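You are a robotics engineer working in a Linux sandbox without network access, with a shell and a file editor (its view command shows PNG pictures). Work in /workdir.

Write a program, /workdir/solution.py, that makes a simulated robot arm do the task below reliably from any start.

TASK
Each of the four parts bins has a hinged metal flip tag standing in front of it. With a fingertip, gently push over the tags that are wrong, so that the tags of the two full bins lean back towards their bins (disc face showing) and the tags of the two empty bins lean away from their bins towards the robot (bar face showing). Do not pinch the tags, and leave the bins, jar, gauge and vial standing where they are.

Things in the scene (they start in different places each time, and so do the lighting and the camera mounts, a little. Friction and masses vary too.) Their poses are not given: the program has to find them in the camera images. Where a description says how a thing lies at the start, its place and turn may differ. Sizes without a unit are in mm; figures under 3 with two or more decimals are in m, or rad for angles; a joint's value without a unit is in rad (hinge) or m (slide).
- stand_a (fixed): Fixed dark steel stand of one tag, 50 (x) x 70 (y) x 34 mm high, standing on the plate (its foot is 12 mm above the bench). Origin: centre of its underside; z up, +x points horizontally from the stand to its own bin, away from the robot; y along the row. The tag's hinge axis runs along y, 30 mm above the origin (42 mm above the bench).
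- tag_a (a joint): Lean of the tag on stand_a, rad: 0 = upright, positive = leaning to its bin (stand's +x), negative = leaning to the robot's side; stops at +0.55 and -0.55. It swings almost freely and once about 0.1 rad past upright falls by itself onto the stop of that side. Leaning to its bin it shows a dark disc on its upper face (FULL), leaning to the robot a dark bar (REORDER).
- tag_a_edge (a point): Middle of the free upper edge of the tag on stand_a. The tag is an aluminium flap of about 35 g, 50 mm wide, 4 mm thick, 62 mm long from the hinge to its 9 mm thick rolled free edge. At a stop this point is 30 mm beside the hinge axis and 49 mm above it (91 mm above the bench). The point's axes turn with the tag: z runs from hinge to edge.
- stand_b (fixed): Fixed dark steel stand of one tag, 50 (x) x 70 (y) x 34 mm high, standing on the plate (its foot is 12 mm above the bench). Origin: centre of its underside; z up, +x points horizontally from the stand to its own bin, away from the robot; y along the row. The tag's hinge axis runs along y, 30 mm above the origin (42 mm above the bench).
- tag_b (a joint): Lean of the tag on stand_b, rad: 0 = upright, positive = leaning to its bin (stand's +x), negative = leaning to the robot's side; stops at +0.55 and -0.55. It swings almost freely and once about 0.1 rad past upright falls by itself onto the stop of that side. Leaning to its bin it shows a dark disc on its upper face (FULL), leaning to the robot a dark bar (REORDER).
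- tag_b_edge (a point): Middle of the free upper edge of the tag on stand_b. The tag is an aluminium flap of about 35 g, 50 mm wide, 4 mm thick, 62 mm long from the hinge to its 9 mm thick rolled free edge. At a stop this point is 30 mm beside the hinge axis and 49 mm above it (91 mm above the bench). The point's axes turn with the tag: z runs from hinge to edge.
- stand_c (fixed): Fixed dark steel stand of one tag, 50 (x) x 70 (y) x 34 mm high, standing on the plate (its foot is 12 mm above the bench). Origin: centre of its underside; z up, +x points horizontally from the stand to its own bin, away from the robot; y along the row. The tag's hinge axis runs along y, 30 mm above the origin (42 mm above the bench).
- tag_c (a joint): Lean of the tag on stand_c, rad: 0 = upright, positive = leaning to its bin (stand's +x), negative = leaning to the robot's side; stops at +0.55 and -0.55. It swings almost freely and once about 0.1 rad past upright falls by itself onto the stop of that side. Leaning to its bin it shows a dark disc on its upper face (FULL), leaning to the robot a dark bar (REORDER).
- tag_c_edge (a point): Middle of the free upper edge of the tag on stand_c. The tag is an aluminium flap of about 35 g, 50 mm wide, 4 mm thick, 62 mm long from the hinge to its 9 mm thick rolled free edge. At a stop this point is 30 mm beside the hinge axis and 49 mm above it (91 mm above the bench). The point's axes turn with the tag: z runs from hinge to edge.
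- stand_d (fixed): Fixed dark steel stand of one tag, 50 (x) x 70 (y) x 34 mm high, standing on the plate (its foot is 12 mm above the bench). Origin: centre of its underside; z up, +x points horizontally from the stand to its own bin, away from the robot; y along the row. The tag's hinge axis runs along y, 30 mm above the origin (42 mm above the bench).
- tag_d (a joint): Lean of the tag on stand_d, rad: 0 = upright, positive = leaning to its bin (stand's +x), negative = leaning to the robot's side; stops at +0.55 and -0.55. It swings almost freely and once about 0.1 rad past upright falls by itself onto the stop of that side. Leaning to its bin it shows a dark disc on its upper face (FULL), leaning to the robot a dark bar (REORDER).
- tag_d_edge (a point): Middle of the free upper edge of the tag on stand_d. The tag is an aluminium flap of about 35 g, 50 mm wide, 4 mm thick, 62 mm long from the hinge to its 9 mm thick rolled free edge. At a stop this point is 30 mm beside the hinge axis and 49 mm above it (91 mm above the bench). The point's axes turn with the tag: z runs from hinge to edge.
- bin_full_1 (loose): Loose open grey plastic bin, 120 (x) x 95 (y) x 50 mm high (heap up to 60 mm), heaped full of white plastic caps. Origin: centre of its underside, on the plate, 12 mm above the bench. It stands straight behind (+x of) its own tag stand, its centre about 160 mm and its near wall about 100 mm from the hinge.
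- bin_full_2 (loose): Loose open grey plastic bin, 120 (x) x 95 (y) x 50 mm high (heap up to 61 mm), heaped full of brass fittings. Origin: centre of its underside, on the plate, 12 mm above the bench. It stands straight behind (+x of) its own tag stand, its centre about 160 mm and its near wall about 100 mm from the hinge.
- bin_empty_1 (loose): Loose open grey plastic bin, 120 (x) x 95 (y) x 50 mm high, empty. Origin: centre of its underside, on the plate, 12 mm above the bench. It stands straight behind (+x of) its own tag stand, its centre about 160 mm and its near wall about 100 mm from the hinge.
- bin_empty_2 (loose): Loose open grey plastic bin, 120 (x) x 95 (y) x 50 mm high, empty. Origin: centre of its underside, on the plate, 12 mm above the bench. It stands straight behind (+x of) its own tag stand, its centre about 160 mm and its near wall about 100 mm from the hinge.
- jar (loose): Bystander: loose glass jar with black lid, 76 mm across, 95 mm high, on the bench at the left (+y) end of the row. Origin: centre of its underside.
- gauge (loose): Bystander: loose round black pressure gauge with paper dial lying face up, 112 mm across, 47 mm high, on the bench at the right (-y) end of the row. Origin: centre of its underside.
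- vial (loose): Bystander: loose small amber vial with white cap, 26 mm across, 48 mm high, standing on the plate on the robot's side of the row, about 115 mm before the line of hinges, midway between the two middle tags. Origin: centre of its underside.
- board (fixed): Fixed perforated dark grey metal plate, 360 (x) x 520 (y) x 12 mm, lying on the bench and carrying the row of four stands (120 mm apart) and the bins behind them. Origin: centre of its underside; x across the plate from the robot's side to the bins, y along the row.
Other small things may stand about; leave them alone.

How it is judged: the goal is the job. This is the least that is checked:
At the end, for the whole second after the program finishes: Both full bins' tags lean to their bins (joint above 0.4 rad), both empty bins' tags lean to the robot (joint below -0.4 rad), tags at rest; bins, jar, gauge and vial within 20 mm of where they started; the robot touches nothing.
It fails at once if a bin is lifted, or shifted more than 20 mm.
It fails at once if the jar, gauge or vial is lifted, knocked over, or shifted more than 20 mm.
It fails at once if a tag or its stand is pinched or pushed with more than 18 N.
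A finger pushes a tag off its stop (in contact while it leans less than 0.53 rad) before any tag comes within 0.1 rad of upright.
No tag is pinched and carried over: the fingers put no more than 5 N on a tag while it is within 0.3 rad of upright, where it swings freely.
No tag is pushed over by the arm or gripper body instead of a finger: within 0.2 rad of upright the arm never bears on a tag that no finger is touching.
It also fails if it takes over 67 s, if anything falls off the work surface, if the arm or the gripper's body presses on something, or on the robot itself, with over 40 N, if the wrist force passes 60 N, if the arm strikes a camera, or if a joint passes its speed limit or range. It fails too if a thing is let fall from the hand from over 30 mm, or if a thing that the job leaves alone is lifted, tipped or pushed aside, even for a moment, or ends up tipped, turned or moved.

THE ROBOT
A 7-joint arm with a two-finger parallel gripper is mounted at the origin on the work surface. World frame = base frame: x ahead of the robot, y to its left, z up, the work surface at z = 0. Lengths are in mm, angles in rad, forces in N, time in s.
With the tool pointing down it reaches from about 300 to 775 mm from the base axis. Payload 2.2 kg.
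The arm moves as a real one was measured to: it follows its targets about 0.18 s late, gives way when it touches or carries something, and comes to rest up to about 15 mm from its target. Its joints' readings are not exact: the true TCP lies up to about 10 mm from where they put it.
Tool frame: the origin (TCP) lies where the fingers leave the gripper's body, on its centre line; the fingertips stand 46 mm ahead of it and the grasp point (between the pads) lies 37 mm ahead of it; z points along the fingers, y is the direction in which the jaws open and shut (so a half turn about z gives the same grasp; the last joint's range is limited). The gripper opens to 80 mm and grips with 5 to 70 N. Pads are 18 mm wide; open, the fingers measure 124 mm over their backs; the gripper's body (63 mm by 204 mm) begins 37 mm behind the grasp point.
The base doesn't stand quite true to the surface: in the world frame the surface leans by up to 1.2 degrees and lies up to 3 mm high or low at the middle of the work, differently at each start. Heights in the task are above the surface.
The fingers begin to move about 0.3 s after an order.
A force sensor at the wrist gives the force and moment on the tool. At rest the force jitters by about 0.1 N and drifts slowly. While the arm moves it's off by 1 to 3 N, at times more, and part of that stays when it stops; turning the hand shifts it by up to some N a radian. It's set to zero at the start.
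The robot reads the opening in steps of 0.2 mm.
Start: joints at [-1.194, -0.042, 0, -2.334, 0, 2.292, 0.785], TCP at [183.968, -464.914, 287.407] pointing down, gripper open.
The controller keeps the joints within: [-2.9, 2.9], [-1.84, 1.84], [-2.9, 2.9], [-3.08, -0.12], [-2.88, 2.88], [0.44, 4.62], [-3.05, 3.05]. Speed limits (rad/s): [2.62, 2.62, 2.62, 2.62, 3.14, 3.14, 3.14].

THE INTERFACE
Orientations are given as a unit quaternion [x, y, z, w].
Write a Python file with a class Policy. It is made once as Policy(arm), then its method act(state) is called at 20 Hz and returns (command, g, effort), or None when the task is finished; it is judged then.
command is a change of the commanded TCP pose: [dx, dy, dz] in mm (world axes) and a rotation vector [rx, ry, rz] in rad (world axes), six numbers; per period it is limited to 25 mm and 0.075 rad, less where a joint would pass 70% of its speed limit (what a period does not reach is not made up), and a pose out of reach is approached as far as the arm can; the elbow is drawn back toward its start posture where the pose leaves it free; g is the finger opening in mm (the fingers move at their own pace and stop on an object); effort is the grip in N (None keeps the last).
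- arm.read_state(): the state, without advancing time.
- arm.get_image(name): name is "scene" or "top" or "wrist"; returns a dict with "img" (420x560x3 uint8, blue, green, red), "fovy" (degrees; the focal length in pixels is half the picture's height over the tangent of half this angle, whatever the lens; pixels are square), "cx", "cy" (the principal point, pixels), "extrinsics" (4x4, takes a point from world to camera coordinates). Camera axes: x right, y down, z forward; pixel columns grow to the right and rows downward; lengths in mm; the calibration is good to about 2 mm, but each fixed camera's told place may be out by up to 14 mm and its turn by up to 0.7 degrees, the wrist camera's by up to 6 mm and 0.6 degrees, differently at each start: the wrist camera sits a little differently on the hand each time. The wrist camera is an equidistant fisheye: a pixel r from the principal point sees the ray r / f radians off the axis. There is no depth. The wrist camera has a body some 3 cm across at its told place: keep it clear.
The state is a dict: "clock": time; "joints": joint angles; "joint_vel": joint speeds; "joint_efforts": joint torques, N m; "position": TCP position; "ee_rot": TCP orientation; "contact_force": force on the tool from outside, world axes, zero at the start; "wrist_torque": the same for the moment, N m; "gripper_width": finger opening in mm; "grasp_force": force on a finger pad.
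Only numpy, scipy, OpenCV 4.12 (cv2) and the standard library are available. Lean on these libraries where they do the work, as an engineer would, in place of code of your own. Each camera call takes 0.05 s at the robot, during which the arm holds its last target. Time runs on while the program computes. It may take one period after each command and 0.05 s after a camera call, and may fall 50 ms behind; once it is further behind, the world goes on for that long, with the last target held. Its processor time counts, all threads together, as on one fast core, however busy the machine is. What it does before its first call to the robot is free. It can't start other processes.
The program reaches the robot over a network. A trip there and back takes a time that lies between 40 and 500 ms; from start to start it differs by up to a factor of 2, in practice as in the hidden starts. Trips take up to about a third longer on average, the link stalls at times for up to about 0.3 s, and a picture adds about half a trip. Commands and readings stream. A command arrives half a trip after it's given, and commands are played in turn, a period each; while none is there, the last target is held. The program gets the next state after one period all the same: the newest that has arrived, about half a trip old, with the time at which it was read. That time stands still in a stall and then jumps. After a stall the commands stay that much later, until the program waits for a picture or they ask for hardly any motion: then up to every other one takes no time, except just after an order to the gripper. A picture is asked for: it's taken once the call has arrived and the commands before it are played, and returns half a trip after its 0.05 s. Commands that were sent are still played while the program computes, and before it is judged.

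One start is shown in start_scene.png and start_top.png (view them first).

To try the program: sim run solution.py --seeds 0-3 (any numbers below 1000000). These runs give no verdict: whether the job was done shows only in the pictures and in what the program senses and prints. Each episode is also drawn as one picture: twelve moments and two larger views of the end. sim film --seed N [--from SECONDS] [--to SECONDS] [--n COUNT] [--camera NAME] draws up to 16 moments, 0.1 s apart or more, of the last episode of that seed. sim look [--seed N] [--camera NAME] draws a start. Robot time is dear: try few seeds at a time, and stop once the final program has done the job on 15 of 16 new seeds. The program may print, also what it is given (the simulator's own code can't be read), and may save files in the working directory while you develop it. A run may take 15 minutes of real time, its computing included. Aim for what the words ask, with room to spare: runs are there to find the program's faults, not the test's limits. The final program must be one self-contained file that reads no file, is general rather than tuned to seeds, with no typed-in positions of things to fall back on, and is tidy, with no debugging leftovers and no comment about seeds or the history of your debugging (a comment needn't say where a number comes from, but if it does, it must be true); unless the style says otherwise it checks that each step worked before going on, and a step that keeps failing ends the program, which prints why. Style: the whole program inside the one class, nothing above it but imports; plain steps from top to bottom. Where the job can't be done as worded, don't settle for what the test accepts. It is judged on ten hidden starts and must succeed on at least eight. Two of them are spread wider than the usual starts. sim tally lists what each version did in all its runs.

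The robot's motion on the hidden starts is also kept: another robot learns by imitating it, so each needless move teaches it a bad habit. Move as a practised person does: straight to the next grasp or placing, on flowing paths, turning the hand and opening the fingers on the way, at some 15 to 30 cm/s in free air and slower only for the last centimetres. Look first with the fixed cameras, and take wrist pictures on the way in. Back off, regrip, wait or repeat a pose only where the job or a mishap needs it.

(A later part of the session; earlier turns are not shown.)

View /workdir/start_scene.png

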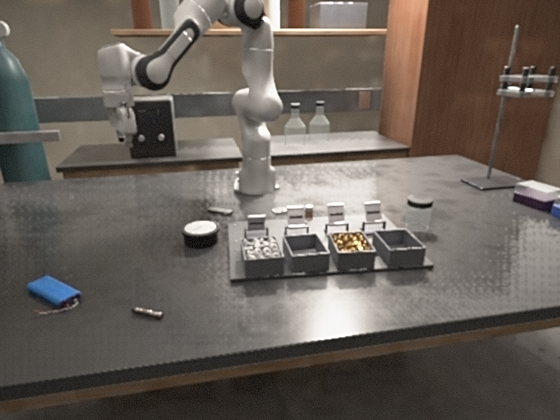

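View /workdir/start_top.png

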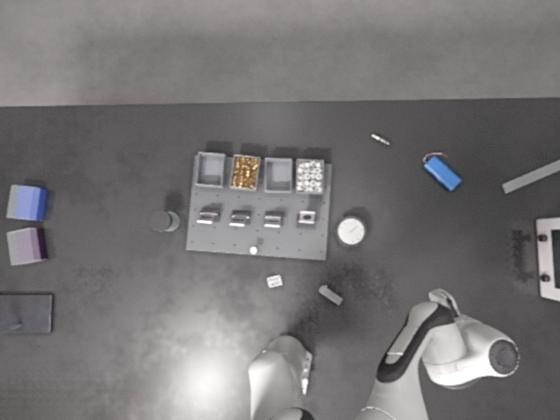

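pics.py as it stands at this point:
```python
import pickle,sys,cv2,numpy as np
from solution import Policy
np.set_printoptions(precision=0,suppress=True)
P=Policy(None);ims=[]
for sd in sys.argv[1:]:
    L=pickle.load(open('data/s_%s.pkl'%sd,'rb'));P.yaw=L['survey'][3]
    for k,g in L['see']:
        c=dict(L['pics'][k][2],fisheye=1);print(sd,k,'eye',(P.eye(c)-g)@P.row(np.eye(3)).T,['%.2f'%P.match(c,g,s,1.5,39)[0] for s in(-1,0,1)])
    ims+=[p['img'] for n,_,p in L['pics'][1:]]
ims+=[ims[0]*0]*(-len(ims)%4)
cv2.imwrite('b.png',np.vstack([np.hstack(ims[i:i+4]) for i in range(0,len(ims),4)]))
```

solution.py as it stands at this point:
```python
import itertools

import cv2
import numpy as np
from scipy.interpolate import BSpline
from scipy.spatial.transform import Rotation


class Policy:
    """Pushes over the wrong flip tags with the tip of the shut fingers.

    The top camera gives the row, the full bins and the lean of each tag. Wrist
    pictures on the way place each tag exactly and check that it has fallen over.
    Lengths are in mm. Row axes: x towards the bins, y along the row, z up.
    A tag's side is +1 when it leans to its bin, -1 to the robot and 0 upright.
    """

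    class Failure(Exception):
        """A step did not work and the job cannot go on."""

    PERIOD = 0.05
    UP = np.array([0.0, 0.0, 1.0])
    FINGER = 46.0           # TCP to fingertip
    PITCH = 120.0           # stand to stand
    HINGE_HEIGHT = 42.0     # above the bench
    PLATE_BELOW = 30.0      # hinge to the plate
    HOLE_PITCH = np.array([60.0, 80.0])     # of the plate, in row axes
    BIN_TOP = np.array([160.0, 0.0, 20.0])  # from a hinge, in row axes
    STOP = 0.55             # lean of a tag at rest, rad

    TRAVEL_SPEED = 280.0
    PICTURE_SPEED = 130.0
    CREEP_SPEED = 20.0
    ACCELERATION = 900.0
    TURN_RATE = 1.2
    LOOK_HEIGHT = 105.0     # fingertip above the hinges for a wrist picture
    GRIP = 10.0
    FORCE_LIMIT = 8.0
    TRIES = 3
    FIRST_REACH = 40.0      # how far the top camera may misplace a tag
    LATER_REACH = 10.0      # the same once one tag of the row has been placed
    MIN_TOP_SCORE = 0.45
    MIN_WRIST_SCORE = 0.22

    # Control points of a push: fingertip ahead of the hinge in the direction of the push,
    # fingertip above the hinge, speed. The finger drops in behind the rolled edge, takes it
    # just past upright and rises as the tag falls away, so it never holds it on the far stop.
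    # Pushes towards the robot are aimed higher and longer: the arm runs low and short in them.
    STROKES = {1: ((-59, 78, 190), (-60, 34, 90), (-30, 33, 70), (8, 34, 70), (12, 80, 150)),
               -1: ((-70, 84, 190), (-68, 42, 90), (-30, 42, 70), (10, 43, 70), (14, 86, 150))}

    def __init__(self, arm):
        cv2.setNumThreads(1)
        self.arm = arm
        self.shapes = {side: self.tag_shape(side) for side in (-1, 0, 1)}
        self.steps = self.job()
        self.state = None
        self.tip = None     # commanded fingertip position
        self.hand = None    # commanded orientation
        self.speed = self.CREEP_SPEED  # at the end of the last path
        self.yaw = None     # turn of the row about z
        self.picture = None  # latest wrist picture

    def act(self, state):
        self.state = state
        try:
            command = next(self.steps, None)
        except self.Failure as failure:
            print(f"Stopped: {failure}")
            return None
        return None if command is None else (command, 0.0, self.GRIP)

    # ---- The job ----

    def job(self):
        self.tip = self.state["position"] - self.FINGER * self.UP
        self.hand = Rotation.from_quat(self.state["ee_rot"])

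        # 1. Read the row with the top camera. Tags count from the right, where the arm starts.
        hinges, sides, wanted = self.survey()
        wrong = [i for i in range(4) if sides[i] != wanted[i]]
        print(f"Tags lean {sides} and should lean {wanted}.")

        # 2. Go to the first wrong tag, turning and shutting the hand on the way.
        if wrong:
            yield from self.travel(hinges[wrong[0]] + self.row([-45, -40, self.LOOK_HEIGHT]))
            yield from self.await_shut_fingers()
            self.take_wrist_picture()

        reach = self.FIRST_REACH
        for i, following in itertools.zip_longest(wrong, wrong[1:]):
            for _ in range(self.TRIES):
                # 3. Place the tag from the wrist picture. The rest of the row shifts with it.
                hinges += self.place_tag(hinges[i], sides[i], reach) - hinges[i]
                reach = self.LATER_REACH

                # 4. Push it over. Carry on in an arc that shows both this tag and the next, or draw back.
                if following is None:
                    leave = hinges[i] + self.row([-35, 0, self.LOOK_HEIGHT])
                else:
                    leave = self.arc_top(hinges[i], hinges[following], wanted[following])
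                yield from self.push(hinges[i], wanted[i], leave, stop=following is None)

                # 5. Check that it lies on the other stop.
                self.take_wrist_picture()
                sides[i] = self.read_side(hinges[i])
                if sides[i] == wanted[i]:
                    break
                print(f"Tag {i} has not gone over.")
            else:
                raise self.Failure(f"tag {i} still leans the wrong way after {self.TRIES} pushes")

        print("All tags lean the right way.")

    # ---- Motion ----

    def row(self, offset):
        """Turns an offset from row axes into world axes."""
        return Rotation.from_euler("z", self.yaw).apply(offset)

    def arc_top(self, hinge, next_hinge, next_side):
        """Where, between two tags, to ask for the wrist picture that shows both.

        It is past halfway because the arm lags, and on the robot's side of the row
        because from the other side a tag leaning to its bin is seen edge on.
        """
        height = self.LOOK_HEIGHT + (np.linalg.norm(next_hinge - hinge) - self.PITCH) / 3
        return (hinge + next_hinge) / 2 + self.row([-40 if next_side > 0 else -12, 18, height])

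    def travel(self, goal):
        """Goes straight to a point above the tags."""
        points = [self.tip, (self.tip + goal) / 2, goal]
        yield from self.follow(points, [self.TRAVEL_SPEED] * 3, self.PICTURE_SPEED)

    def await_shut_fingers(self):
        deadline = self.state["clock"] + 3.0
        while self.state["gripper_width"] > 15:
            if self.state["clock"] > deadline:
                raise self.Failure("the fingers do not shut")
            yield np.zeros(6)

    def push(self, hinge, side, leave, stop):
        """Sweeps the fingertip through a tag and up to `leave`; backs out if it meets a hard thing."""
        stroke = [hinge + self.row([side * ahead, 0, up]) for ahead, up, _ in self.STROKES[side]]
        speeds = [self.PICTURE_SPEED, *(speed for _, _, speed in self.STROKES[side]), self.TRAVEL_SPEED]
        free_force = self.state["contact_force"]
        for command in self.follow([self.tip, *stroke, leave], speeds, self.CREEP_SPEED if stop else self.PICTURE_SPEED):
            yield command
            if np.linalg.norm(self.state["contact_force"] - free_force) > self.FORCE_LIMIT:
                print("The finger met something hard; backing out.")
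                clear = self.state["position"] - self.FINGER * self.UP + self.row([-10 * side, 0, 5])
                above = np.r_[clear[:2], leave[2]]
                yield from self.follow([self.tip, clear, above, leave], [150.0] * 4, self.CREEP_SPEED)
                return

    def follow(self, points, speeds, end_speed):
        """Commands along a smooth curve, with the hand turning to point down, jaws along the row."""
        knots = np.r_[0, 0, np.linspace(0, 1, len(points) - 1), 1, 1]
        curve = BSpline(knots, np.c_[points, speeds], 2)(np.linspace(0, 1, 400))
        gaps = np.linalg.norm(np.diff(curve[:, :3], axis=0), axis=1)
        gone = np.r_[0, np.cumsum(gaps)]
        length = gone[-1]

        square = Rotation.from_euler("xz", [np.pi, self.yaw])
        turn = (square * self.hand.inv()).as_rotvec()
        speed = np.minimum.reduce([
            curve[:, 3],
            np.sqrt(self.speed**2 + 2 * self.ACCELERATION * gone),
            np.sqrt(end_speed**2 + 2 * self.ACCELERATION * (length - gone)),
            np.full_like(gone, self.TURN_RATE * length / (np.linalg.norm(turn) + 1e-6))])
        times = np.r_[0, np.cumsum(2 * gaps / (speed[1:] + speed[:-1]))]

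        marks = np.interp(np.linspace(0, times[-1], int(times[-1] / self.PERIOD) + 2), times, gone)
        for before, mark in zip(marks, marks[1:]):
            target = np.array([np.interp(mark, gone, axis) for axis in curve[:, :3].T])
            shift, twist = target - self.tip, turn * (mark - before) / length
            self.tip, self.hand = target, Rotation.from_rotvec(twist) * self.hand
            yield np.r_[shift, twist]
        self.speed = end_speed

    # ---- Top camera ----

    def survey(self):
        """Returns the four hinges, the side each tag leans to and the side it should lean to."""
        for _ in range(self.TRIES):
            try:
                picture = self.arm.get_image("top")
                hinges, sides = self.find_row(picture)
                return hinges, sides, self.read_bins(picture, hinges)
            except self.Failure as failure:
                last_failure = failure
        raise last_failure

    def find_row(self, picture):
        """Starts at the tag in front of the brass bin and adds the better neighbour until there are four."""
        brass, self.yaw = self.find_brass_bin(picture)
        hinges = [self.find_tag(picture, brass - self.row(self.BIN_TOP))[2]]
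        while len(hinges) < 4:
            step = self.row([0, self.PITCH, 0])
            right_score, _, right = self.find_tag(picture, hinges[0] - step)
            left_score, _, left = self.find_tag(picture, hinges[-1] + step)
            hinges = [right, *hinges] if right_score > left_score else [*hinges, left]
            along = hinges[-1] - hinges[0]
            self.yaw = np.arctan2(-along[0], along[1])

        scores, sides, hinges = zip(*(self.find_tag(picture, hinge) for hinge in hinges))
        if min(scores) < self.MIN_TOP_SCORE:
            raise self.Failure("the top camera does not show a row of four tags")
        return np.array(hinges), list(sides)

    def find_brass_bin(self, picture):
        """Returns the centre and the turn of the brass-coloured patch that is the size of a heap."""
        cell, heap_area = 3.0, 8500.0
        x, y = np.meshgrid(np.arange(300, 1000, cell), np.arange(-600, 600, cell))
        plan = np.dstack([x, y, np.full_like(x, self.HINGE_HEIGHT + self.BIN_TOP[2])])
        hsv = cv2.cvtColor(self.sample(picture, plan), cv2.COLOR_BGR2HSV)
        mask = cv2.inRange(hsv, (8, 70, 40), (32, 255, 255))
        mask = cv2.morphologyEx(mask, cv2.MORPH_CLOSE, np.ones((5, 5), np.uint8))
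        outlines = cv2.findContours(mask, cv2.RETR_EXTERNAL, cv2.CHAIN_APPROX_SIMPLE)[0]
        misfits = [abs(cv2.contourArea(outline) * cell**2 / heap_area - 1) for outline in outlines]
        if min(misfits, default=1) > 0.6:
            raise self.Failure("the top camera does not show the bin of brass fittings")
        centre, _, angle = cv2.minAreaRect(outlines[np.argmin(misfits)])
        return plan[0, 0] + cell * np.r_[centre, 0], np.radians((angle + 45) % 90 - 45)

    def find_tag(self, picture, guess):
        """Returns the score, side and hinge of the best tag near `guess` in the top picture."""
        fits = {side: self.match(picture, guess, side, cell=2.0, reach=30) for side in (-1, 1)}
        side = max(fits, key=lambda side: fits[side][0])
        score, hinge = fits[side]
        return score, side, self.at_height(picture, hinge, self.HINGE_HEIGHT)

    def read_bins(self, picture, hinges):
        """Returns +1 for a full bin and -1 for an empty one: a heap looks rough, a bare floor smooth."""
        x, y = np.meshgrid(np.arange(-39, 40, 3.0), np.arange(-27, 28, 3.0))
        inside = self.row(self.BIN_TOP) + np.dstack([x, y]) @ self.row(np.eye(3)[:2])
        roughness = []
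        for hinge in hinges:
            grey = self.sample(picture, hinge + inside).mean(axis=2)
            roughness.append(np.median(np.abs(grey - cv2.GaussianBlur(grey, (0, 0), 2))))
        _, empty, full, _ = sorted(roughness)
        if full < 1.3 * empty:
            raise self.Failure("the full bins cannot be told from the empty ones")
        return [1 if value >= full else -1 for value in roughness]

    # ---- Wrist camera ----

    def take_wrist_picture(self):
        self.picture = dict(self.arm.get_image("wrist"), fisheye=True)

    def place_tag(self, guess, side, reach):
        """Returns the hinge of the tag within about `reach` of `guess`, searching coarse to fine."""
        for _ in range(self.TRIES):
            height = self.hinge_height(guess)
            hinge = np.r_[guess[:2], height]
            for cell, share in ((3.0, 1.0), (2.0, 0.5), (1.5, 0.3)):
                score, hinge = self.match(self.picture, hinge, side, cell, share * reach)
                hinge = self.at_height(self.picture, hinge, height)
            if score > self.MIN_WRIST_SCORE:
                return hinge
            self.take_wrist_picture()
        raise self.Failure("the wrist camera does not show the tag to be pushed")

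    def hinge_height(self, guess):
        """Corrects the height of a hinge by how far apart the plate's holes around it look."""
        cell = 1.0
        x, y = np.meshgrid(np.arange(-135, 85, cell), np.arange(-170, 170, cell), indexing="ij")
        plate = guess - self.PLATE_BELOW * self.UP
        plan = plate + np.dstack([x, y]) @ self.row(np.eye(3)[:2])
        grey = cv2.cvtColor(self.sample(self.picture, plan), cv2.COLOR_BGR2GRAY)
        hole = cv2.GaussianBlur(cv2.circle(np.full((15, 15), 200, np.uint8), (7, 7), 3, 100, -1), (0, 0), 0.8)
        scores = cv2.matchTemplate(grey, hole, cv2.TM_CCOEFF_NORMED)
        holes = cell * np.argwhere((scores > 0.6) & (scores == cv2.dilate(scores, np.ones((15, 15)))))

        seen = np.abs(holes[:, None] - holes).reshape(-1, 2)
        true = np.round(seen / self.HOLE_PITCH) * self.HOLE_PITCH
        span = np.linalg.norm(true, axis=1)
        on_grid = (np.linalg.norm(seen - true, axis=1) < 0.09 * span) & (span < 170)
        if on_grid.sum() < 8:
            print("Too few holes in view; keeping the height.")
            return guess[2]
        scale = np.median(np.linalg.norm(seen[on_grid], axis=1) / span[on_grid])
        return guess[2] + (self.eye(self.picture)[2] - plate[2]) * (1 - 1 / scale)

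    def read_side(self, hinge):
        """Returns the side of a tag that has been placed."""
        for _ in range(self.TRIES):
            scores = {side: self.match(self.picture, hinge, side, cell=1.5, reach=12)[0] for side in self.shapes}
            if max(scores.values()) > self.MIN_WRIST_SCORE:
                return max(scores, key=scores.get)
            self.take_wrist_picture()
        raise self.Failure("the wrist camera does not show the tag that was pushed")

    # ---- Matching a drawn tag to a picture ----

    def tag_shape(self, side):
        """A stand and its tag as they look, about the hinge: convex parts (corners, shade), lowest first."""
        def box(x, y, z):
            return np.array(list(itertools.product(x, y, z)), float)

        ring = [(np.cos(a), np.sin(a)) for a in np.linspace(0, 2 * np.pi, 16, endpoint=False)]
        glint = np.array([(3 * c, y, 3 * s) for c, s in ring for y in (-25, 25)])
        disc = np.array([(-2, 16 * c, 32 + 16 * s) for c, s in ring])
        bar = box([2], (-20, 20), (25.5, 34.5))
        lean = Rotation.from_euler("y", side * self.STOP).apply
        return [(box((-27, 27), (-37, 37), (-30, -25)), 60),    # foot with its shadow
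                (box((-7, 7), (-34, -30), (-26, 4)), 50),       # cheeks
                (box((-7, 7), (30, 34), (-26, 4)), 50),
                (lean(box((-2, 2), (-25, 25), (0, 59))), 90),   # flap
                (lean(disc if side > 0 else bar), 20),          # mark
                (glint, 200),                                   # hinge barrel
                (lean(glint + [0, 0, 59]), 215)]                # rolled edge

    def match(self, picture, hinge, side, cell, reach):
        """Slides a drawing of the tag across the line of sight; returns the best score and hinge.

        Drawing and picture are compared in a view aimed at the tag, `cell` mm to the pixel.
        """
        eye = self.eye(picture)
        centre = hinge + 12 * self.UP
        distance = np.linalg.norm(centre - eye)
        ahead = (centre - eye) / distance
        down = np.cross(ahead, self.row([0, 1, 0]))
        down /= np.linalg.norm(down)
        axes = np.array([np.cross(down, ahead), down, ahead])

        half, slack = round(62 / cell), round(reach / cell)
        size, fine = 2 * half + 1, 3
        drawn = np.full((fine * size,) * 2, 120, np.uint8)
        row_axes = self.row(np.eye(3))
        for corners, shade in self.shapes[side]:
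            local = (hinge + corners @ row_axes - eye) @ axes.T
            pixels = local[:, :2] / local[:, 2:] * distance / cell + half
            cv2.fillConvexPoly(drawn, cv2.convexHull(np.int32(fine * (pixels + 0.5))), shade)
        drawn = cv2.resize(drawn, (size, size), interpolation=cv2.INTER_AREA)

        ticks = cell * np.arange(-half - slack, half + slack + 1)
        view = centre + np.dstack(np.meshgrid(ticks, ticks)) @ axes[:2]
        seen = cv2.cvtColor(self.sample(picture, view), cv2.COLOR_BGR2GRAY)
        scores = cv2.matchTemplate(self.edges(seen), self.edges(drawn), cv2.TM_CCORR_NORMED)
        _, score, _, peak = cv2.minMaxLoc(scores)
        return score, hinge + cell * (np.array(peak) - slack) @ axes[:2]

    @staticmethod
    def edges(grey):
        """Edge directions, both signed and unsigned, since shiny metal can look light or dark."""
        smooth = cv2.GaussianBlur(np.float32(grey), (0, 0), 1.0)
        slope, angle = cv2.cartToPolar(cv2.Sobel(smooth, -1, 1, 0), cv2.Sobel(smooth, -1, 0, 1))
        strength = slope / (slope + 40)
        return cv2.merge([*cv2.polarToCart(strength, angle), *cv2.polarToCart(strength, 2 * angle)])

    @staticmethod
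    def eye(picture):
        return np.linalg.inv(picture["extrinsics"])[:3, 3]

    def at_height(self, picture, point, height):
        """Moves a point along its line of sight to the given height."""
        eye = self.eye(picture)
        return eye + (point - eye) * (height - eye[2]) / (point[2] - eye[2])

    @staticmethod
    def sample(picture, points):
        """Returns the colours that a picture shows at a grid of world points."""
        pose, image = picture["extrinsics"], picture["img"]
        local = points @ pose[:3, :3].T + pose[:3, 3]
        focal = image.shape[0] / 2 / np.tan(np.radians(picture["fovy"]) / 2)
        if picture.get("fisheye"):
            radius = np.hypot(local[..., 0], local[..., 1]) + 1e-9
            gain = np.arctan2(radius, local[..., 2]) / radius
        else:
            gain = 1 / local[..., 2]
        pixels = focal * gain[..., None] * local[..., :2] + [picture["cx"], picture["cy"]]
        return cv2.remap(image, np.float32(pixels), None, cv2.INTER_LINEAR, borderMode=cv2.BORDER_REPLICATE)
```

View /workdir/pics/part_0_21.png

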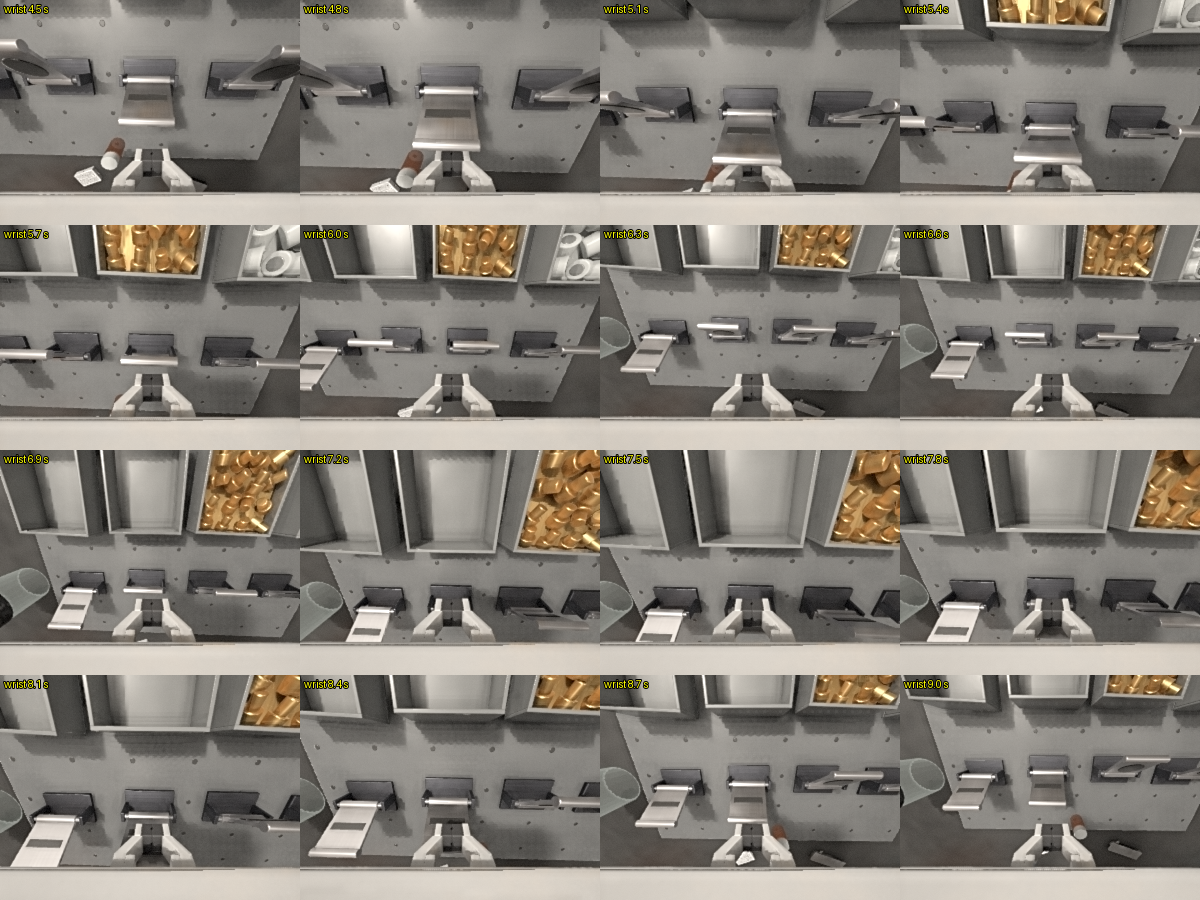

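```bash
cd /workdir; python3 - <<'E'
s=open('solution.py').read()
def rep(a,b):
    global s
    assert a in s,a; s=s.replace(a,b)
rep("self.row([-45, -40, self.LOOK_HEIGHT])","self.row([-45, -28, self.LOOK_HEIGHT])")
rep("(hinge + next_hinge) / 2 + self.row([-40 if next_side > 0 else -12, 18, height])","hinge + 0.64 * (next_hinge - hinge) + self.row([-40 if next_side > 0 else -12, 0, height])")
rep('''        """Goes straight to a point above the tags."""
        points = [self.tip, (self.tip + goal) / 2, goal]
        yield from self.follow(points, [self.TRAVEL_SPEED] * 3, self.PICTURE_SPEED)
''','''        """Goes to a point above the tags: straight, or bowed out where that would pass close to the base."""
        middle = (self.tip + goal) / 2
        middle[:2] *= max(1.0, self.BASE_BERTH / np.linalg.norm(middle[:2]))
        yield from self.follow([self.tip, middle, goal], [self.TRAVEL_SPEED] * 3, self.PICTURE_SPEED)
''')
rep("    GRIP =","    BASE_BERTH = 400.0\n    GRIP =")
open('solution.py','w').write(s)
E
cat > t9.py <<'E'
import pickle,glob,cv2,numpy as np
from solution import Policy,Rotation
P=Policy(None);rng=np.random.default_rng(1)
tops=[pickle.load(open(f,'rb'))['top'] for f in sorted(glob.glob('data/p_*'))]+[pickle.load(open(f,'rb'))['pics'][0][2] for f in sorted(glob.glob('data/s_*'))]
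bad=n=0
for k,c in enumerate(tops):
    hs,sides=P.find_row(c);w=P.read_bins(c,hs);y0=P.yaw
    for r in range(12):
        a=np.radians(rng.uniform(-32,32))-y0;T=np.eye(4);T[:3,:3]=Rotation.from_euler('z',a).as_matrix();m=hs.mean(0)*[1,1,0];T[:3,3]=m-T[:3,:3]@m+[rng.uniform(-50,60),rng.uniform(-80,80),0]
        g=rng.uniform(.5,1.5)*(1+rng.uniform(-.1,.1)*np.array([1,0,-1]));im=cv2.GaussianBlur(c['img']*g,(0,0),rng.uniform(.1,.7))+rng.normal(0,rng.uniform(0,3),c['img'].shape)
        d=dict(c,img=np.uint8(np.clip(im,0,255)),extrinsics=c['extrinsics']@np.linalg.inv(T));n+=1
        try:
            h2,s2=P.find_row(d);w2=P.read_bins(d,h2);e=np.abs(h2-(hs@T[:3,:3].T+T[:3,3])).max()
            if s2!=sides or w2!=w or e>5:bad+=1;print(k,'WRONG',g.round(2),e,s2==sides,w2==w)
        except P.Failure as f:bad+=1;print(k,f,g.round(2))
print(bad,n)
for f in ('0','9','20','21'):
    L=pickle.load(open('data/s_%s.pkl'%f,'rb'));t=np.array([s['clock'] for s,_ in L['st']]);F=np.array([s['contact_force'] for s,_ in L['st']])
    print([np.linalg.norm(F[(t>=p[0])&(t<p[0]+3)]-F[np.searchsorted(t,p[0])],axis=1).max().round(1) for p in L['push']],[p[1][2].round(1) for p in L['push']])
E
python3 t9.py
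cat solution.py tail.py > fault.py; cat >> fault.py <<'E'
B2=Policy
class Policy(B2):
    n=0
    def push(s,h,side,leave,stop):
        s.n+=1
        yield from super().push(h+{1:[0,0,32],3:[0,0,-22]}.get(s.n,[0,0,0]),side,leave,stop)
E
sim run fault.py --seeds 21; mv data/r_*.pkl data/f_21.pkl
```

```text
0 the full bins cannot be told from the empty ones [1.56 1.44 1.32]
0 the full bins cannot be told from the empty ones [1.48 1.43 1.38]
1 the full bins cannot be told from the empty ones [1.48 1.39 1.3 ]
1 the full bins cannot be told from the empty ones [1.45 1.44 1.43]
5 the full bins cannot be told from the empty ones [1.37 1.42 1.47]
5 the full bins cannot be told from the empty ones [1.53 1.46 1.38]
7 the top camera does not show the bin of brass fittings [1.22 1.11 1.  ]
7 the full bins cannot be told from the empty ones [1.45 1.47 1.49]
13 the full bins cannot be told from the empty ones [1.43 1.49 1.55]
20 the full bins cannot be told from the empty ones [1.45 1.45 1.45]
20 the full bins cannot be told from the empty ones [1.34 1.42 1.51]
21 WRONG [1.36 1.47 1.57] 1.0295586706282052 True False
12 276
[np.float64(3.5), np.float64(3.3), np.float64(3.2)] [np.float64(47.9), np.float64(47.6), np.float64(50.0)]
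[np.float64(4.0), np.float64(2.7), np.float64(3.1)] [np.float64(44.1), np.float64(44.1), np.float64(42.1)]
[np.float64(2.0)] [np.float64(44.4)]
[np.float64(2.6), np.float64(4.2), np.float64(4.2)] [np.float64(49.3), np.float64(47.0), np.float64(47.0)]
seed 21: ran (12.72 s)
  peaks (forces smoothed over 0.04 s; joint_speed as a share of its limit): {'wrist_N': 7.19, 'joint_speed': 0.2}
  printed:
    Tags lean [-1, -1, 1, -1] and should lean [1, 1, -1, -1].
    Tag 0 has not gone over.
    All tags lean the right way.
seed 21 drawn, picture: /workdir/pics/film_27_21.png
1 run
```

```bash
cd /workdir; python3 - <<'E'
s=open('solution.py').read()
def rep(a,b):
    global s
    assert a in s,a; s=s.replace(a,b)
rep('''        hsv = cv2.cvtColor(self.sample(picture, plan), cv2.COLOR_BGR2HSV)
''','''        colours = self.sample(picture, plan)
        bench = np.median(colours[::4, ::4], axis=(0, 1)) + 1
        balanced = cv2.transform(colours, np.diag(bench.mean() / bench))
        hsv = cv2.cvtColor(balanced, cv2.COLOR_BGR2HSV)
''')
i=s.index('        """Returns +1 for a full');j=s.index("    # ---- Wrist camera")
s=s[:i]+'''        """Returns +1 for a full bin and -1 for an empty one: a heap is brighter and rougher than a bare floor."""
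        x, y = np.meshgrid(np.arange(-39, 40, 3.0), np.arange(-27, 28, 3.0))
        inside = self.row(self.BIN_TOP) + np.dstack([x, y]) @ self.row(np.eye(3)[:2])
        looks = []
        for hinge in hinges:
            value = np.float32(self.sample(picture, hinge + inside).max(axis=2))
            roughness = np.median(np.abs(value - cv2.GaussianBlur(value, (0, 0), 2)))
            looks.append(value.mean() + 10 * roughness)
        _, empty, full, _ = sorted(looks)
        self.mg=full/empty
        if full < 1.1 * empty:
            raise self.Failure("the full bins cannot be told from the empty ones")
        return [1 if look >= full else -1 for look in looks]

'''+s[j:]
open('solution.py','w').write(s)
t=open('t9.py').read()
t=t.replace("y0=P.yaw","y0=P.yaw;M.append(P.mg)").replace("bad=n=0","bad=n=0;M=[];M2=[]").replace("w2=P.read_bins(d,h2);","w2=P.read_bins(d,h2);M2.append(P.mg);").replace("print(bad,n)","print(bad,n,np.sort(M).round(2),np.sort(M2)[:8]);exit()")
open('t9.py','w').write(t)
E
python3 t9.py
cat solution.py tail.py > fault.py; cat >> fault.py <<'E'
B2=Policy
class Policy(B2):
    n=0
    def push(s,h,side,leave,stop):
        s.n+=1
        yield from super().push(h+s.row({1:[32,0,0]}.get(s.n,[0,0,0])),side,leave,stop)
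E
sim run fault.py --seeds 3; mv data/r_*.pkl data/f_3.pkl
```

```text
0 the full bins cannot be told from the empty ones [1.56 1.44 1.32]
1 the full bins cannot be told from the empty ones [1.48 1.39 1.3 ]
1 the full bins cannot be told from the empty ones [1.45 1.44 1.43]
2 the full bins cannot be told from the empty ones [1.29 1.24 1.19]
2 the full bins cannot be told from the empty ones [1.24 1.32 1.39]
2 the full bins cannot be told from the empty ones [0.97 1.01 1.06]
2 the full bins cannot be told from the empty ones [0.57 0.56 0.56]
2 the full bins cannot be told from the empty ones [1.08 1.03 0.98]
2 the full bins cannot be told from the empty ones [0.85 0.89 0.93]
2 the full bins cannot be told from the empty ones [1.06 1.04 1.02]
2 the full bins cannot be told from the empty ones [0.82 0.78 0.74]
2 the full bins cannot be told from the empty ones [0.55 0.57 0.6 ]
5 the full bins cannot be told from the empty ones [1.53 1.46 1.38]
6 the full bins cannot be told from the empty ones [1.37 1.49 1.61]
seed 3: ran (6.62 s)
  peaks (forces smoothed over 0.04 s; joint_speed as a share of its limit): {'wrist_N': 38.38, 'joint_speed': 0.21}
  printed:
    Tags lean [-1, -1, 1, -1] and should lean [1, -1, 1, -1].
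    The finger met something hard; backing out.
    Tag 0 has not gone over.
    All tags lean the right way.
seed 3 drawn, picture: /workdir/pics/film_28_3.png
1 run
Traceback (most recent call last):
  File "/workdir/t9.py", line 7, in <module>
    hs,sides=P.find_row(c);w=P.read_bins(c,hs);y0=P.yaw;M.append(P.mg)
                             ~~~~~~~~~~~^^^^^^
  File "/workdir/solution.py", line 250, in read_bins
    raise self.Failure("the full bins cannot be told from the empty ones")
solution.Policy.Failure: the full bins cannot be told from the empty ones
```

```bash
cd /workdir; python3 - <<'E'
s=open('solution.py').read()
def rep(a,b):
    global s
    assert a in s,a; s=s.replace(a,b)
rep("a heap is brighter and rougher than a bare floor","a heap looks rough or glares, a bare floor is smooth")
rep('''            value = np.float32(self.sample(picture, hinge + inside).max(axis=2))
            roughness = np.median(np.abs(value - cv2.GaussianBlur(value, (0, 0), 2)))
            looks.append(value.mean() + 10 * roughness)
''','''            grey = self.sample(picture, hinge + inside).mean(axis=2)
            roughness = np.median(np.abs(grey - cv2.GaussianBlur(grey, (0, 0), 2)))
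            looks.append(roughness + 10 * np.mean(grey > 245))
''')
rep("1.1 * empty","1.2 * empty")
rep("((-59, 78, 190), (-60, 34, 90), (-30, 33, 70)","((-63, 78, 190), (-64, 34, 100), (-32, 33, 70)")
rep("((-70, 84, 190), (-68, 42, 90), (-30, 42, 70), (10, 43, 70), (14, 86, 150))","((-74, 84, 190), (-72, 42, 100), (-32, 42, 70), (11, 43, 70), (15, 86, 150))")
rep("[-45, -28, self","[-50, -28, self")
open('solution.py','w').write(s)
E
python3 t9.py; sed -i '/self.mg=/d' solution.py; cat solution.py
```

```text
6 the full bins cannot be told from the empty ones [1.37 1.49 1.61]
7 the full bins cannot be told from the empty ones [1.44 1.45 1.45]
7 the full bins cannot be told from the empty ones [1.45 1.47 1.49]
20 the full bins cannot be told from the empty ones [1.45 1.45 1.45]
4 276 [1.88 1.93 2.58 2.87 2.88 3.06 3.08 3.23 3.56 3.58 3.68 3.74 3.74 3.78
 3.78 3.78 3.89 3.89 3.96 4.   4.15 4.25 6.36] [1.31865863 1.32456476 1.44330234 1.52321572 1.55110572 1.5799028
 1.60172971 1.61113982]
import itertools

import cv2
import numpy as np
from scipy.interpolate import BSpline
from scipy.spatial.transform import Rotation


class Policy:
    """Pushes over the wrong flip tags with the tip of the shut fingers.

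    The top camera gives the row, the full bins and the lean of each tag. Wrist
    pictures on the way place each tag exactly and check that it has fallen over.
    Lengths are in mm. Row axes: x towards the bins, y along the row, z up.
    A tag's side is +1 when it leans to its bin, -1 to the robot and 0 upright.
    """

    class Failure(Exception):
        """A step did not work and the job cannot go on."""

    PERIOD = 0.05
    UP = np.array([0.0, 0.0, 1.0])
    FINGER = 46.0           # TCP to fingertip
    PITCH = 120.0           # stand to stand
    HINGE_HEIGHT = 42.0     # above the bench
    PLATE_BELOW = 30.0      # hinge to the plate
    HOLE_PITCH = np.array([60.0, 80.0])     # of the plate, in row axes
    BIN_TOP = np.array([160.0, 0.0, 20.0])  # from a hinge, in row axes
    STOP = 0.55             # lean of a tag at rest, rad

    TRAVEL_SPEED = 280.0
    PICTURE_SPEED = 130.0
    CREEP_SPEED = 20.0
    ACCELERATION = 900.0
    TURN_RATE = 1.2
    LOOK_HEIGHT = 105.0     # fingertip above the hinges for a wrist picture
    BASE_BERTH = 400.0
    GRIP = 10.0
    FORCE_LIMIT = 8.0
    TRIES = 3
    FIRST_REACH = 40.0      # how far the top camera may misplace a tag
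    LATER_REACH = 10.0      # the same once one tag of the row has been placed
    MIN_TOP_SCORE = 0.45
    MIN_WRIST_SCORE = 0.22

    # Control points of a push: fingertip ahead of the hinge in the direction of the push,
    # fingertip above the hinge, speed. The finger drops in behind the rolled edge, takes it
    # just past upright and rises as the tag falls away, so it never holds it on the far stop.
    # Pushes towards the robot are aimed higher and longer: the arm runs low and short in them.
    STROKES = {1: ((-63, 78, 190), (-64, 34, 100), (-32, 33, 70), (8, 34, 70), (12, 80, 150)),
               -1: ((-74, 84, 190), (-72, 42, 100), (-32, 42, 70), (11, 43, 70), (15, 86, 150))}

    def __init__(self, arm):
        cv2.setNumThreads(1)
        self.arm = arm
        self.shapes = {side: self.tag_shape(side) for side in (-1, 0, 1)}
        self.steps = self.job()
        self.state = None
        self.tip = None     # commanded fingertip position
        self.hand = None    # commanded orientation
        self.speed = self.CREEP_SPEED  # at the end of the last path
        self.yaw = None     # turn of the row about z
        self.picture = None  # latest wrist picture

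    def act(self, state):
        self.state = state
        try:
            command = next(self.steps, None)
        except self.Failure as failure:
            print(f"Stopped: {failure}")
            return None
        return None if command is None else (command, 0.0, self.GRIP)

    # ---- The job ----

    def job(self):
        self.tip = self.state["position"] - self.FINGER * self.UP
        self.hand = Rotation.from_quat(self.state["ee_rot"])

        # 1. Read the row with the top camera. Tags count from the right, where the arm starts.
        hinges, sides, wanted = self.survey()
        wrong = [i for i in range(4) if sides[i] != wanted[i]]
        print(f"Tags lean {sides} and should lean {wanted}.")

        # 2. Go to the first wrong tag, turning and shutting the hand on the way.
        if wrong:
            yield from self.travel(hinges[wrong[0]] + self.row([-50, -28, self.LOOK_HEIGHT]))
            yield from self.await_shut_fingers()
            self.take_wrist_picture()

        reach = self.FIRST_REACH
        for i, following in itertools.zip_longest(wrong, wrong[1:]):
            for _ in range(self.TRIES):
                # 3. Place the tag from the wrist picture. The rest of the row shifts with it.
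                hinges += self.place_tag(hinges[i], sides[i], reach) - hinges[i]
                reach = self.LATER_REACH

                # 4. Push it over. Carry on in an arc that shows both this tag and the next, or draw back.
                if following is None:
                    leave = hinges[i] + self.row([-35, 0, self.LOOK_HEIGHT])
                else:
                    leave = self.arc_top(hinges[i], hinges[following], wanted[following])
                yield from self.push(hinges[i], wanted[i], leave, stop=following is None)

                # 5. Check that it lies on the other stop.
                self.take_wrist_picture()
                sides[i] = self.read_side(hinges[i])
                if sides[i] == wanted[i]:
                    break
                print(f"Tag {i} has not gone over.")
            else:
                raise self.Failure(f"tag {i} still leans the wrong way after {self.TRIES} pushes")

        print("All tags lean the right way.")

    # ---- Motion ----

    def row(self, offset):
        """Turns an offset from row axes into world axes."""
        return Rotation.from_euler("z", self.yaw).apply(offset)

    def arc_top(self, hinge, next_hinge, next_side):
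        """Where, between two tags, to ask for the wrist picture that shows both.

        It is past halfway because the arm lags, and on the robot's side of the row
        because from the other side a tag leaning to its bin is seen edge on.
        """
        height = self.LOOK_HEIGHT + (np.linalg.norm(next_hinge - hinge) - self.PITCH) / 3
        return hinge + 0.64 * (next_hinge - hinge) + self.row([-40 if next_side > 0 else -12, 0, height])

    def travel(self, goal):
        """Goes to a point above the tags: straight, or bowed out where that would pass close to the base."""
        middle = (self.tip + goal) / 2
        middle[:2] *= max(1.0, self.BASE_BERTH / np.linalg.norm(middle[:2]))
        yield from self.follow([self.tip, middle, goal], [self.TRAVEL_SPEED] * 3, self.PICTURE_SPEED)

    def await_shut_fingers(self):
        deadline = self.state["clock"] + 3.0
        while self.state["gripper_width"] > 15:
            if self.state["clock"] > deadline:
                raise self.Failure("the fingers do not shut")
            yield np.zeros(6)

    def push(self, hinge, side, leave, stop):
        """Sweeps the fingertip through a tag and up to `leave`; backs out if it meets a hard thing."""
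        stroke = [hinge + self.row([side * ahead, 0, up]) for ahead, up, _ in self.STROKES[side]]
        speeds = [self.PICTURE_SPEED, *(speed for _, _, speed in self.STROKES[side]), self.TRAVEL_SPEED]
        free_force = self.state["contact_force"]
        for command in self.follow([self.tip, *stroke, leave], speeds, self.CREEP_SPEED if stop else self.PICTURE_SPEED):
            yield command
            if np.linalg.norm(self.state["contact_force"] - free_force) > self.FORCE_LIMIT:
                print("The finger met something hard; backing out.")
                clear = self.state["position"] - self.FINGER * self.UP + self.row([-10 * side, 0, 5])
                above = np.r_[clear[:2], leave[2]]
                yield from self.follow([self.tip, clear, above, leave], [150.0] * 4, self.CREEP_SPEED)
                return

    def follow(self, points, speeds, end_speed):
        """Commands along a smooth curve, with the hand turning to point down, jaws along the row."""
        knots = np.r_[0, 0, np.linspace(0, 1, len(points) - 1), 1, 1]
        curve = BSpline(knots, np.c_[points, speeds], 2)(np.linspace(0, 1, 400))
        gaps = np.linalg.norm(np.diff(curve[:, :3], axis=0), axis=1)
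        gone = np.r_[0, np.cumsum(gaps)]
        length = gone[-1]

        square = Rotation.from_euler("xz", [np.pi, self.yaw])
        turn = (square * self.hand.inv()).as_rotvec()
        speed = np.minimum.reduce([
            curve[:, 3],
            np.sqrt(self.speed**2 + 2 * self.ACCELERATION * gone),
            np.sqrt(end_speed**2 + 2 * self.ACCELERATION * (length - gone)),
            np.full_like(gone, self.TURN_RATE * length / (np.linalg.norm(turn) + 1e-6))])
        times = np.r_[0, np.cumsum(2 * gaps / (speed[1:] + speed[:-1]))]

        marks = np.interp(np.linspace(0, times[-1], int(times[-1] / self.PERIOD) + 2), times, gone)
        for before, mark in zip(marks, marks[1:]):
            target = np.array([np.interp(mark, gone, axis) for axis in curve[:, :3].T])
            shift, twist = target - self.tip, turn * (mark - before) / length
            self.tip, self.hand = target, Rotation.from_rotvec(twist) * self.hand
            yield np.r_[shift, twist]
        self.speed = end_speed

    # ---- Top camera ----

    def survey(self):
        """Returns the four hinges, the side each tag leans to and the side it should lean to."""
        for _ in range(self.TRIES):
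            try:
                picture = self.arm.get_image("top")
                hinges, sides = self.find_row(picture)
                return hinges, sides, self.read_bins(picture, hinges)
            except self.Failure as failure:
                last_failure = failure
        raise last_failure

    def find_row(self, picture):
        """Starts at the tag in front of the brass bin and adds the better neighbour until there are four."""
        brass, self.yaw = self.find_brass_bin(picture)
        hinges = [self.find_tag(picture, brass - self.row(self.BIN_TOP))[2]]
        while len(hinges) < 4:
            step = self.row([0, self.PITCH, 0])
            right_score, _, right = self.find_tag(picture, hinges[0] - step)
            left_score, _, left = self.find_tag(picture, hinges[-1] + step)
            hinges = [right, *hinges] if right_score > left_score else [*hinges, left]
            along = hinges[-1] - hinges[0]
            self.yaw = np.arctan2(-along[0], along[1])

        scores, sides, hinges = zip(*(self.find_tag(picture, hinge) for hinge in hinges))
        if min(scores) < self.MIN_TOP_SCORE:
            raise self.Failure("the top camera does not show a row of four tags")
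        return np.array(hinges), list(sides)

    def find_brass_bin(self, picture):
        """Returns the centre and the turn of the brass-coloured patch that is the size of a heap."""
        cell, heap_area = 3.0, 8500.0
        x, y = np.meshgrid(np.arange(300, 1000, cell), np.arange(-600, 600, cell))
        plan = np.dstack([x, y, np.full_like(x, self.HINGE_HEIGHT + self.BIN_TOP[2])])
        colours = self.sample(picture, plan)
        bench = np.median(colours[::4, ::4], axis=(0, 1)) + 1
        balanced = cv2.transform(colours, np.diag(bench.mean() / bench))
        hsv = cv2.cvtColor(balanced, cv2.COLOR_BGR2HSV)
        mask = cv2.inRange(hsv, (8, 70, 40), (32, 255, 255))
        mask = cv2.morphologyEx(mask, cv2.MORPH_CLOSE, np.ones((5, 5), np.uint8))
        outlines = cv2.findContours(mask, cv2.RETR_EXTERNAL, cv2.CHAIN_APPROX_SIMPLE)[0]
        misfits = [abs(cv2.contourArea(outline) * cell**2 / heap_area - 1) for outline in outlines]
        if min(misfits, default=1) > 0.6:
            raise self.Failure("the top camera does not show the bin of brass fittings")
        centre, _, angle = cv2.minAreaRect(outlines[np.argmin(misfits)])
        return plan[0, 0] + cell * np.r_[centre, 0], np.radians((angle + 45) % 90 - 45)

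    def find_tag(self, picture, guess):
        """Returns the score, side and hinge of the best tag near `guess` in the top picture."""
        fits = {side: self.match(picture, guess, side, cell=2.0, reach=30) for side in (-1, 1)}
        side = max(fits, key=lambda side: fits[side][0])
        score, hinge = fits[side]
        return score, side, self.at_height(picture, hinge, self.HINGE_HEIGHT)

    def read_bins(self, picture, hinges):
        """Returns +1 for a full bin and -1 for an empty one: a heap looks rough or glares, a bare floor is smooth."""
        x, y = np.meshgrid(np.arange(-39, 40, 3.0), np.arange(-27, 28, 3.0))
        inside = self.row(self.BIN_TOP) + np.dstack([x, y]) @ self.row(np.eye(3)[:2])
        looks = []
        for hinge in hinges:
            grey = self.sample(picture, hinge + inside).mean(axis=2)
            roughness = np.median(np.abs(grey - cv2.GaussianBlur(grey, (0, 0), 2)))
            looks.append(roughness + 10 * np.mean(grey > 245))
        _, empty, full, _ = sorted(looks)
        if full < 1.2 * empty:
            raise self.Failure("the full bins cannot be told from the empty ones")
        return [1 if look >= full else -1 for look in looks]

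    # ---- Wrist camera ----

    def take_wrist_picture(self):
        self.picture = dict(self.arm.get_image("wrist"), fisheye=True)

    def place_tag(self, guess, side, reach):
        """Returns the hinge of the tag within about `reach` of `guess`, searching coarse to fine."""
        for _ in range(self.TRIES):
            height = self.hinge_height(guess)
            hinge = np.r_[guess[:2], height]
            for cell, share in ((3.0, 1.0), (2.0, 0.5), (1.5, 0.3)):
                score, hinge = self.match(self.picture, hinge, side, cell, share * reach)
                hinge = self.at_height(self.picture, hinge, height)
            if score > self.MIN_WRIST_SCORE:
                return hinge
            self.take_wrist_picture()
        raise self.Failure("the wrist camera does not show the tag to be pushed")

    def hinge_height(self, guess):
        """Corrects the height of a hinge by how far apart the plate's holes around it look."""
        cell = 1.0
        x, y = np.meshgrid(np.arange(-135, 85, cell), np.arange(-170, 170, cell), indexing="ij")
        plate = guess - self.PLATE_BELOW * self.UP
        plan = plate + np.dstack([x, y]) @ self.row(np.eye(3)[:2])
        grey = cv2.cvtColor(self.sample(self.picture, plan), cv2.COLOR_BGR2GRAY)
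        hole = cv2.GaussianBlur(cv2.circle(np.full((15, 15), 200, np.uint8), (7, 7), 3, 100, -1), (0, 0), 0.8)
        scores = cv2.matchTemplate(grey, hole, cv2.TM_CCOEFF_NORMED)
        holes = cell * np.argwhere((scores > 0.6) & (scores == cv2.dilate(scores, np.ones((15, 15)))))

        seen = np.abs(holes[:, None] - holes).reshape(-1, 2)
        true = np.round(seen / self.HOLE_PITCH) * self.HOLE_PITCH
        span = np.linalg.norm(true, axis=1)
        on_grid = (np.linalg.norm(seen - true, axis=1) < 0.09 * span) & (span < 170)
        if on_grid.sum() < 8:
            print("Too few holes in view; keeping the height.")
            return guess[2]
        scale = np.median(np.linalg.norm(seen[on_grid], axis=1) / span[on_grid])
        return guess[2] + (self.eye(self.picture)[2] - plate[2]) * (1 - 1 / scale)

    def read_side(self, hinge):
        """Returns the side of a tag that has been placed."""
        for _ in range(self.TRIES):
            scores = {side: self.match(self.picture, hinge, side, cell=1.5, reach=12)[0] for side in self.shapes}
            if max(scores.values()) > self.MIN_WRIST_SCORE:
                return max(scores, key=scores.get)
            self.take_wrist_picture()
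        raise self.Failure("the wrist camera does not show the tag that was pushed")

    # ---- Matching a drawn tag to a picture ----

    def tag_shape(self, side):
        """A stand and its tag as they look, about the hinge: convex parts (corners, shade), lowest first."""
        def box(x, y, z):
            return np.array(list(itertools.product(x, y, z)), float)

        ring = [(np.cos(a), np.sin(a)) for a in np.linspace(0, 2 * np.pi, 16, endpoint=False)]
        glint = np.array([(3 * c, y, 3 * s) for c, s in ring for y in (-25, 25)])
        disc = np.array([(-2, 16 * c, 32 + 16 * s) for c, s in ring])
        bar = box([2], (-20, 20), (25.5, 34.5))
        lean = Rotation.from_euler("y", side * self.STOP).apply
        return [(box((-27, 27), (-37, 37), (-30, -25)), 60),    # foot with its shadow
                (box((-7, 7), (-34, -30), (-26, 4)), 50),       # cheeks
                (box((-7, 7), (30, 34), (-26, 4)), 50),
                (lean(box((-2, 2), (-25, 25), (0, 59))), 90),   # flap
                (lean(disc if side > 0 else bar), 20),          # mark
                (glint, 200),                                   # hinge barrel
                (lean(glint + [0, 0, 59]), 215)]                # rolled edge

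    def match(self, picture, hinge, side, cell, reach):
        """Slides a drawing of the tag across the line of sight; returns the best score and hinge.

        Drawing and picture are compared in a view aimed at the tag, `cell` mm to the pixel.
        """
        eye = self.eye(picture)
        centre = hinge + 12 * self.UP
        distance = np.linalg.norm(centre - eye)
        ahead = (centre - eye) / distance
        down = np.cross(ahead, self.row([0, 1, 0]))
        down /= np.linalg.norm(down)
        axes = np.array([np.cross(down, ahead), down, ahead])

        half, slack = round(62 / cell), round(reach / cell)
        size, fine = 2 * half + 1, 3
        drawn = np.full((fine * size,) * 2, 120, np.uint8)
        row_axes = self.row(np.eye(3))
        for corners, shade in self.shapes[side]:
            local = (hinge + corners @ row_axes - eye) @ axes.T
            pixels = local[:, :2] / local[:, 2:] * distance / cell + half
            cv2.fillConvexPoly(drawn, cv2.convexHull(np.int32(fine * (pixels + 0.5))), shade)
        drawn = cv2.resize(drawn, (size, size), interpolation=cv2.INTER_AREA)

        ticks = cell * np.arange(-half - slack, half + slack + 1)
        view = centre + np.dstack(np.meshgrid(ticks, ticks)) @ axes[:2]
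        seen = cv2.cvtColor(self.sample(picture, view), cv2.COLOR_BGR2GRAY)
        scores = cv2.matchTemplate(self.edges(seen), self.edges(drawn), cv2.TM_CCORR_NORMED)
        _, score, _, peak = cv2.minMaxLoc(scores)
        return score, hinge + cell * (np.array(peak) - slack) @ axes[:2]

    @staticmethod
    def edges(grey):
        """Edge directions, both signed and unsigned, since shiny metal can look light or dark."""
        smooth = cv2.GaussianBlur(np.float32(grey), (0, 0), 1.0)
        slope, angle = cv2.cartToPolar(cv2.Sobel(smooth, -1, 1, 0), cv2.Sobel(smooth, -1, 0, 1))
        strength = slope / (slope + 40)
        return cv2.merge([*cv2.polarToCart(strength, angle), *cv2.polarToCart(strength, 2 * angle)])

    @staticmethod
    def eye(picture):
        return np.linalg.inv(picture["extrinsics"])[:3, 3]

    def at_height(self, picture, point, height):
        """Moves a point along its line of sight to the given height."""
        eye = self.eye(picture)
        return eye + (point - eye) * (height - eye[2]) / (point[2] - eye[2])

    @staticmethod
    def sample(picture, points):
        """Returns the colours that a picture shows at a grid of world points."""
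        pose, image = picture["extrinsics"], picture["img"]
        local = points @ pose[:3, :3].T + pose[:3, 3]
        focal = image.shape[0] / 2 / np.tan(np.radians(picture["fovy"]) / 2)
        if picture.get("fisheye"):
            radius = np.hypot(local[..., 0], local[..., 1]) + 1e-9
            gain = np.arctan2(radius, local[..., 2]) / radius
        else:
            gain = 1 / local[..., 2]
        pixels = focal * gain[..., None] * local[..., :2] + [picture["cx"], picture["cy"]]
        return cv2.remap(image, np.float32(pixels), None, cv2.INTER_LINEAR, borderMode=cv2.BORDER_REPLICATE)
```

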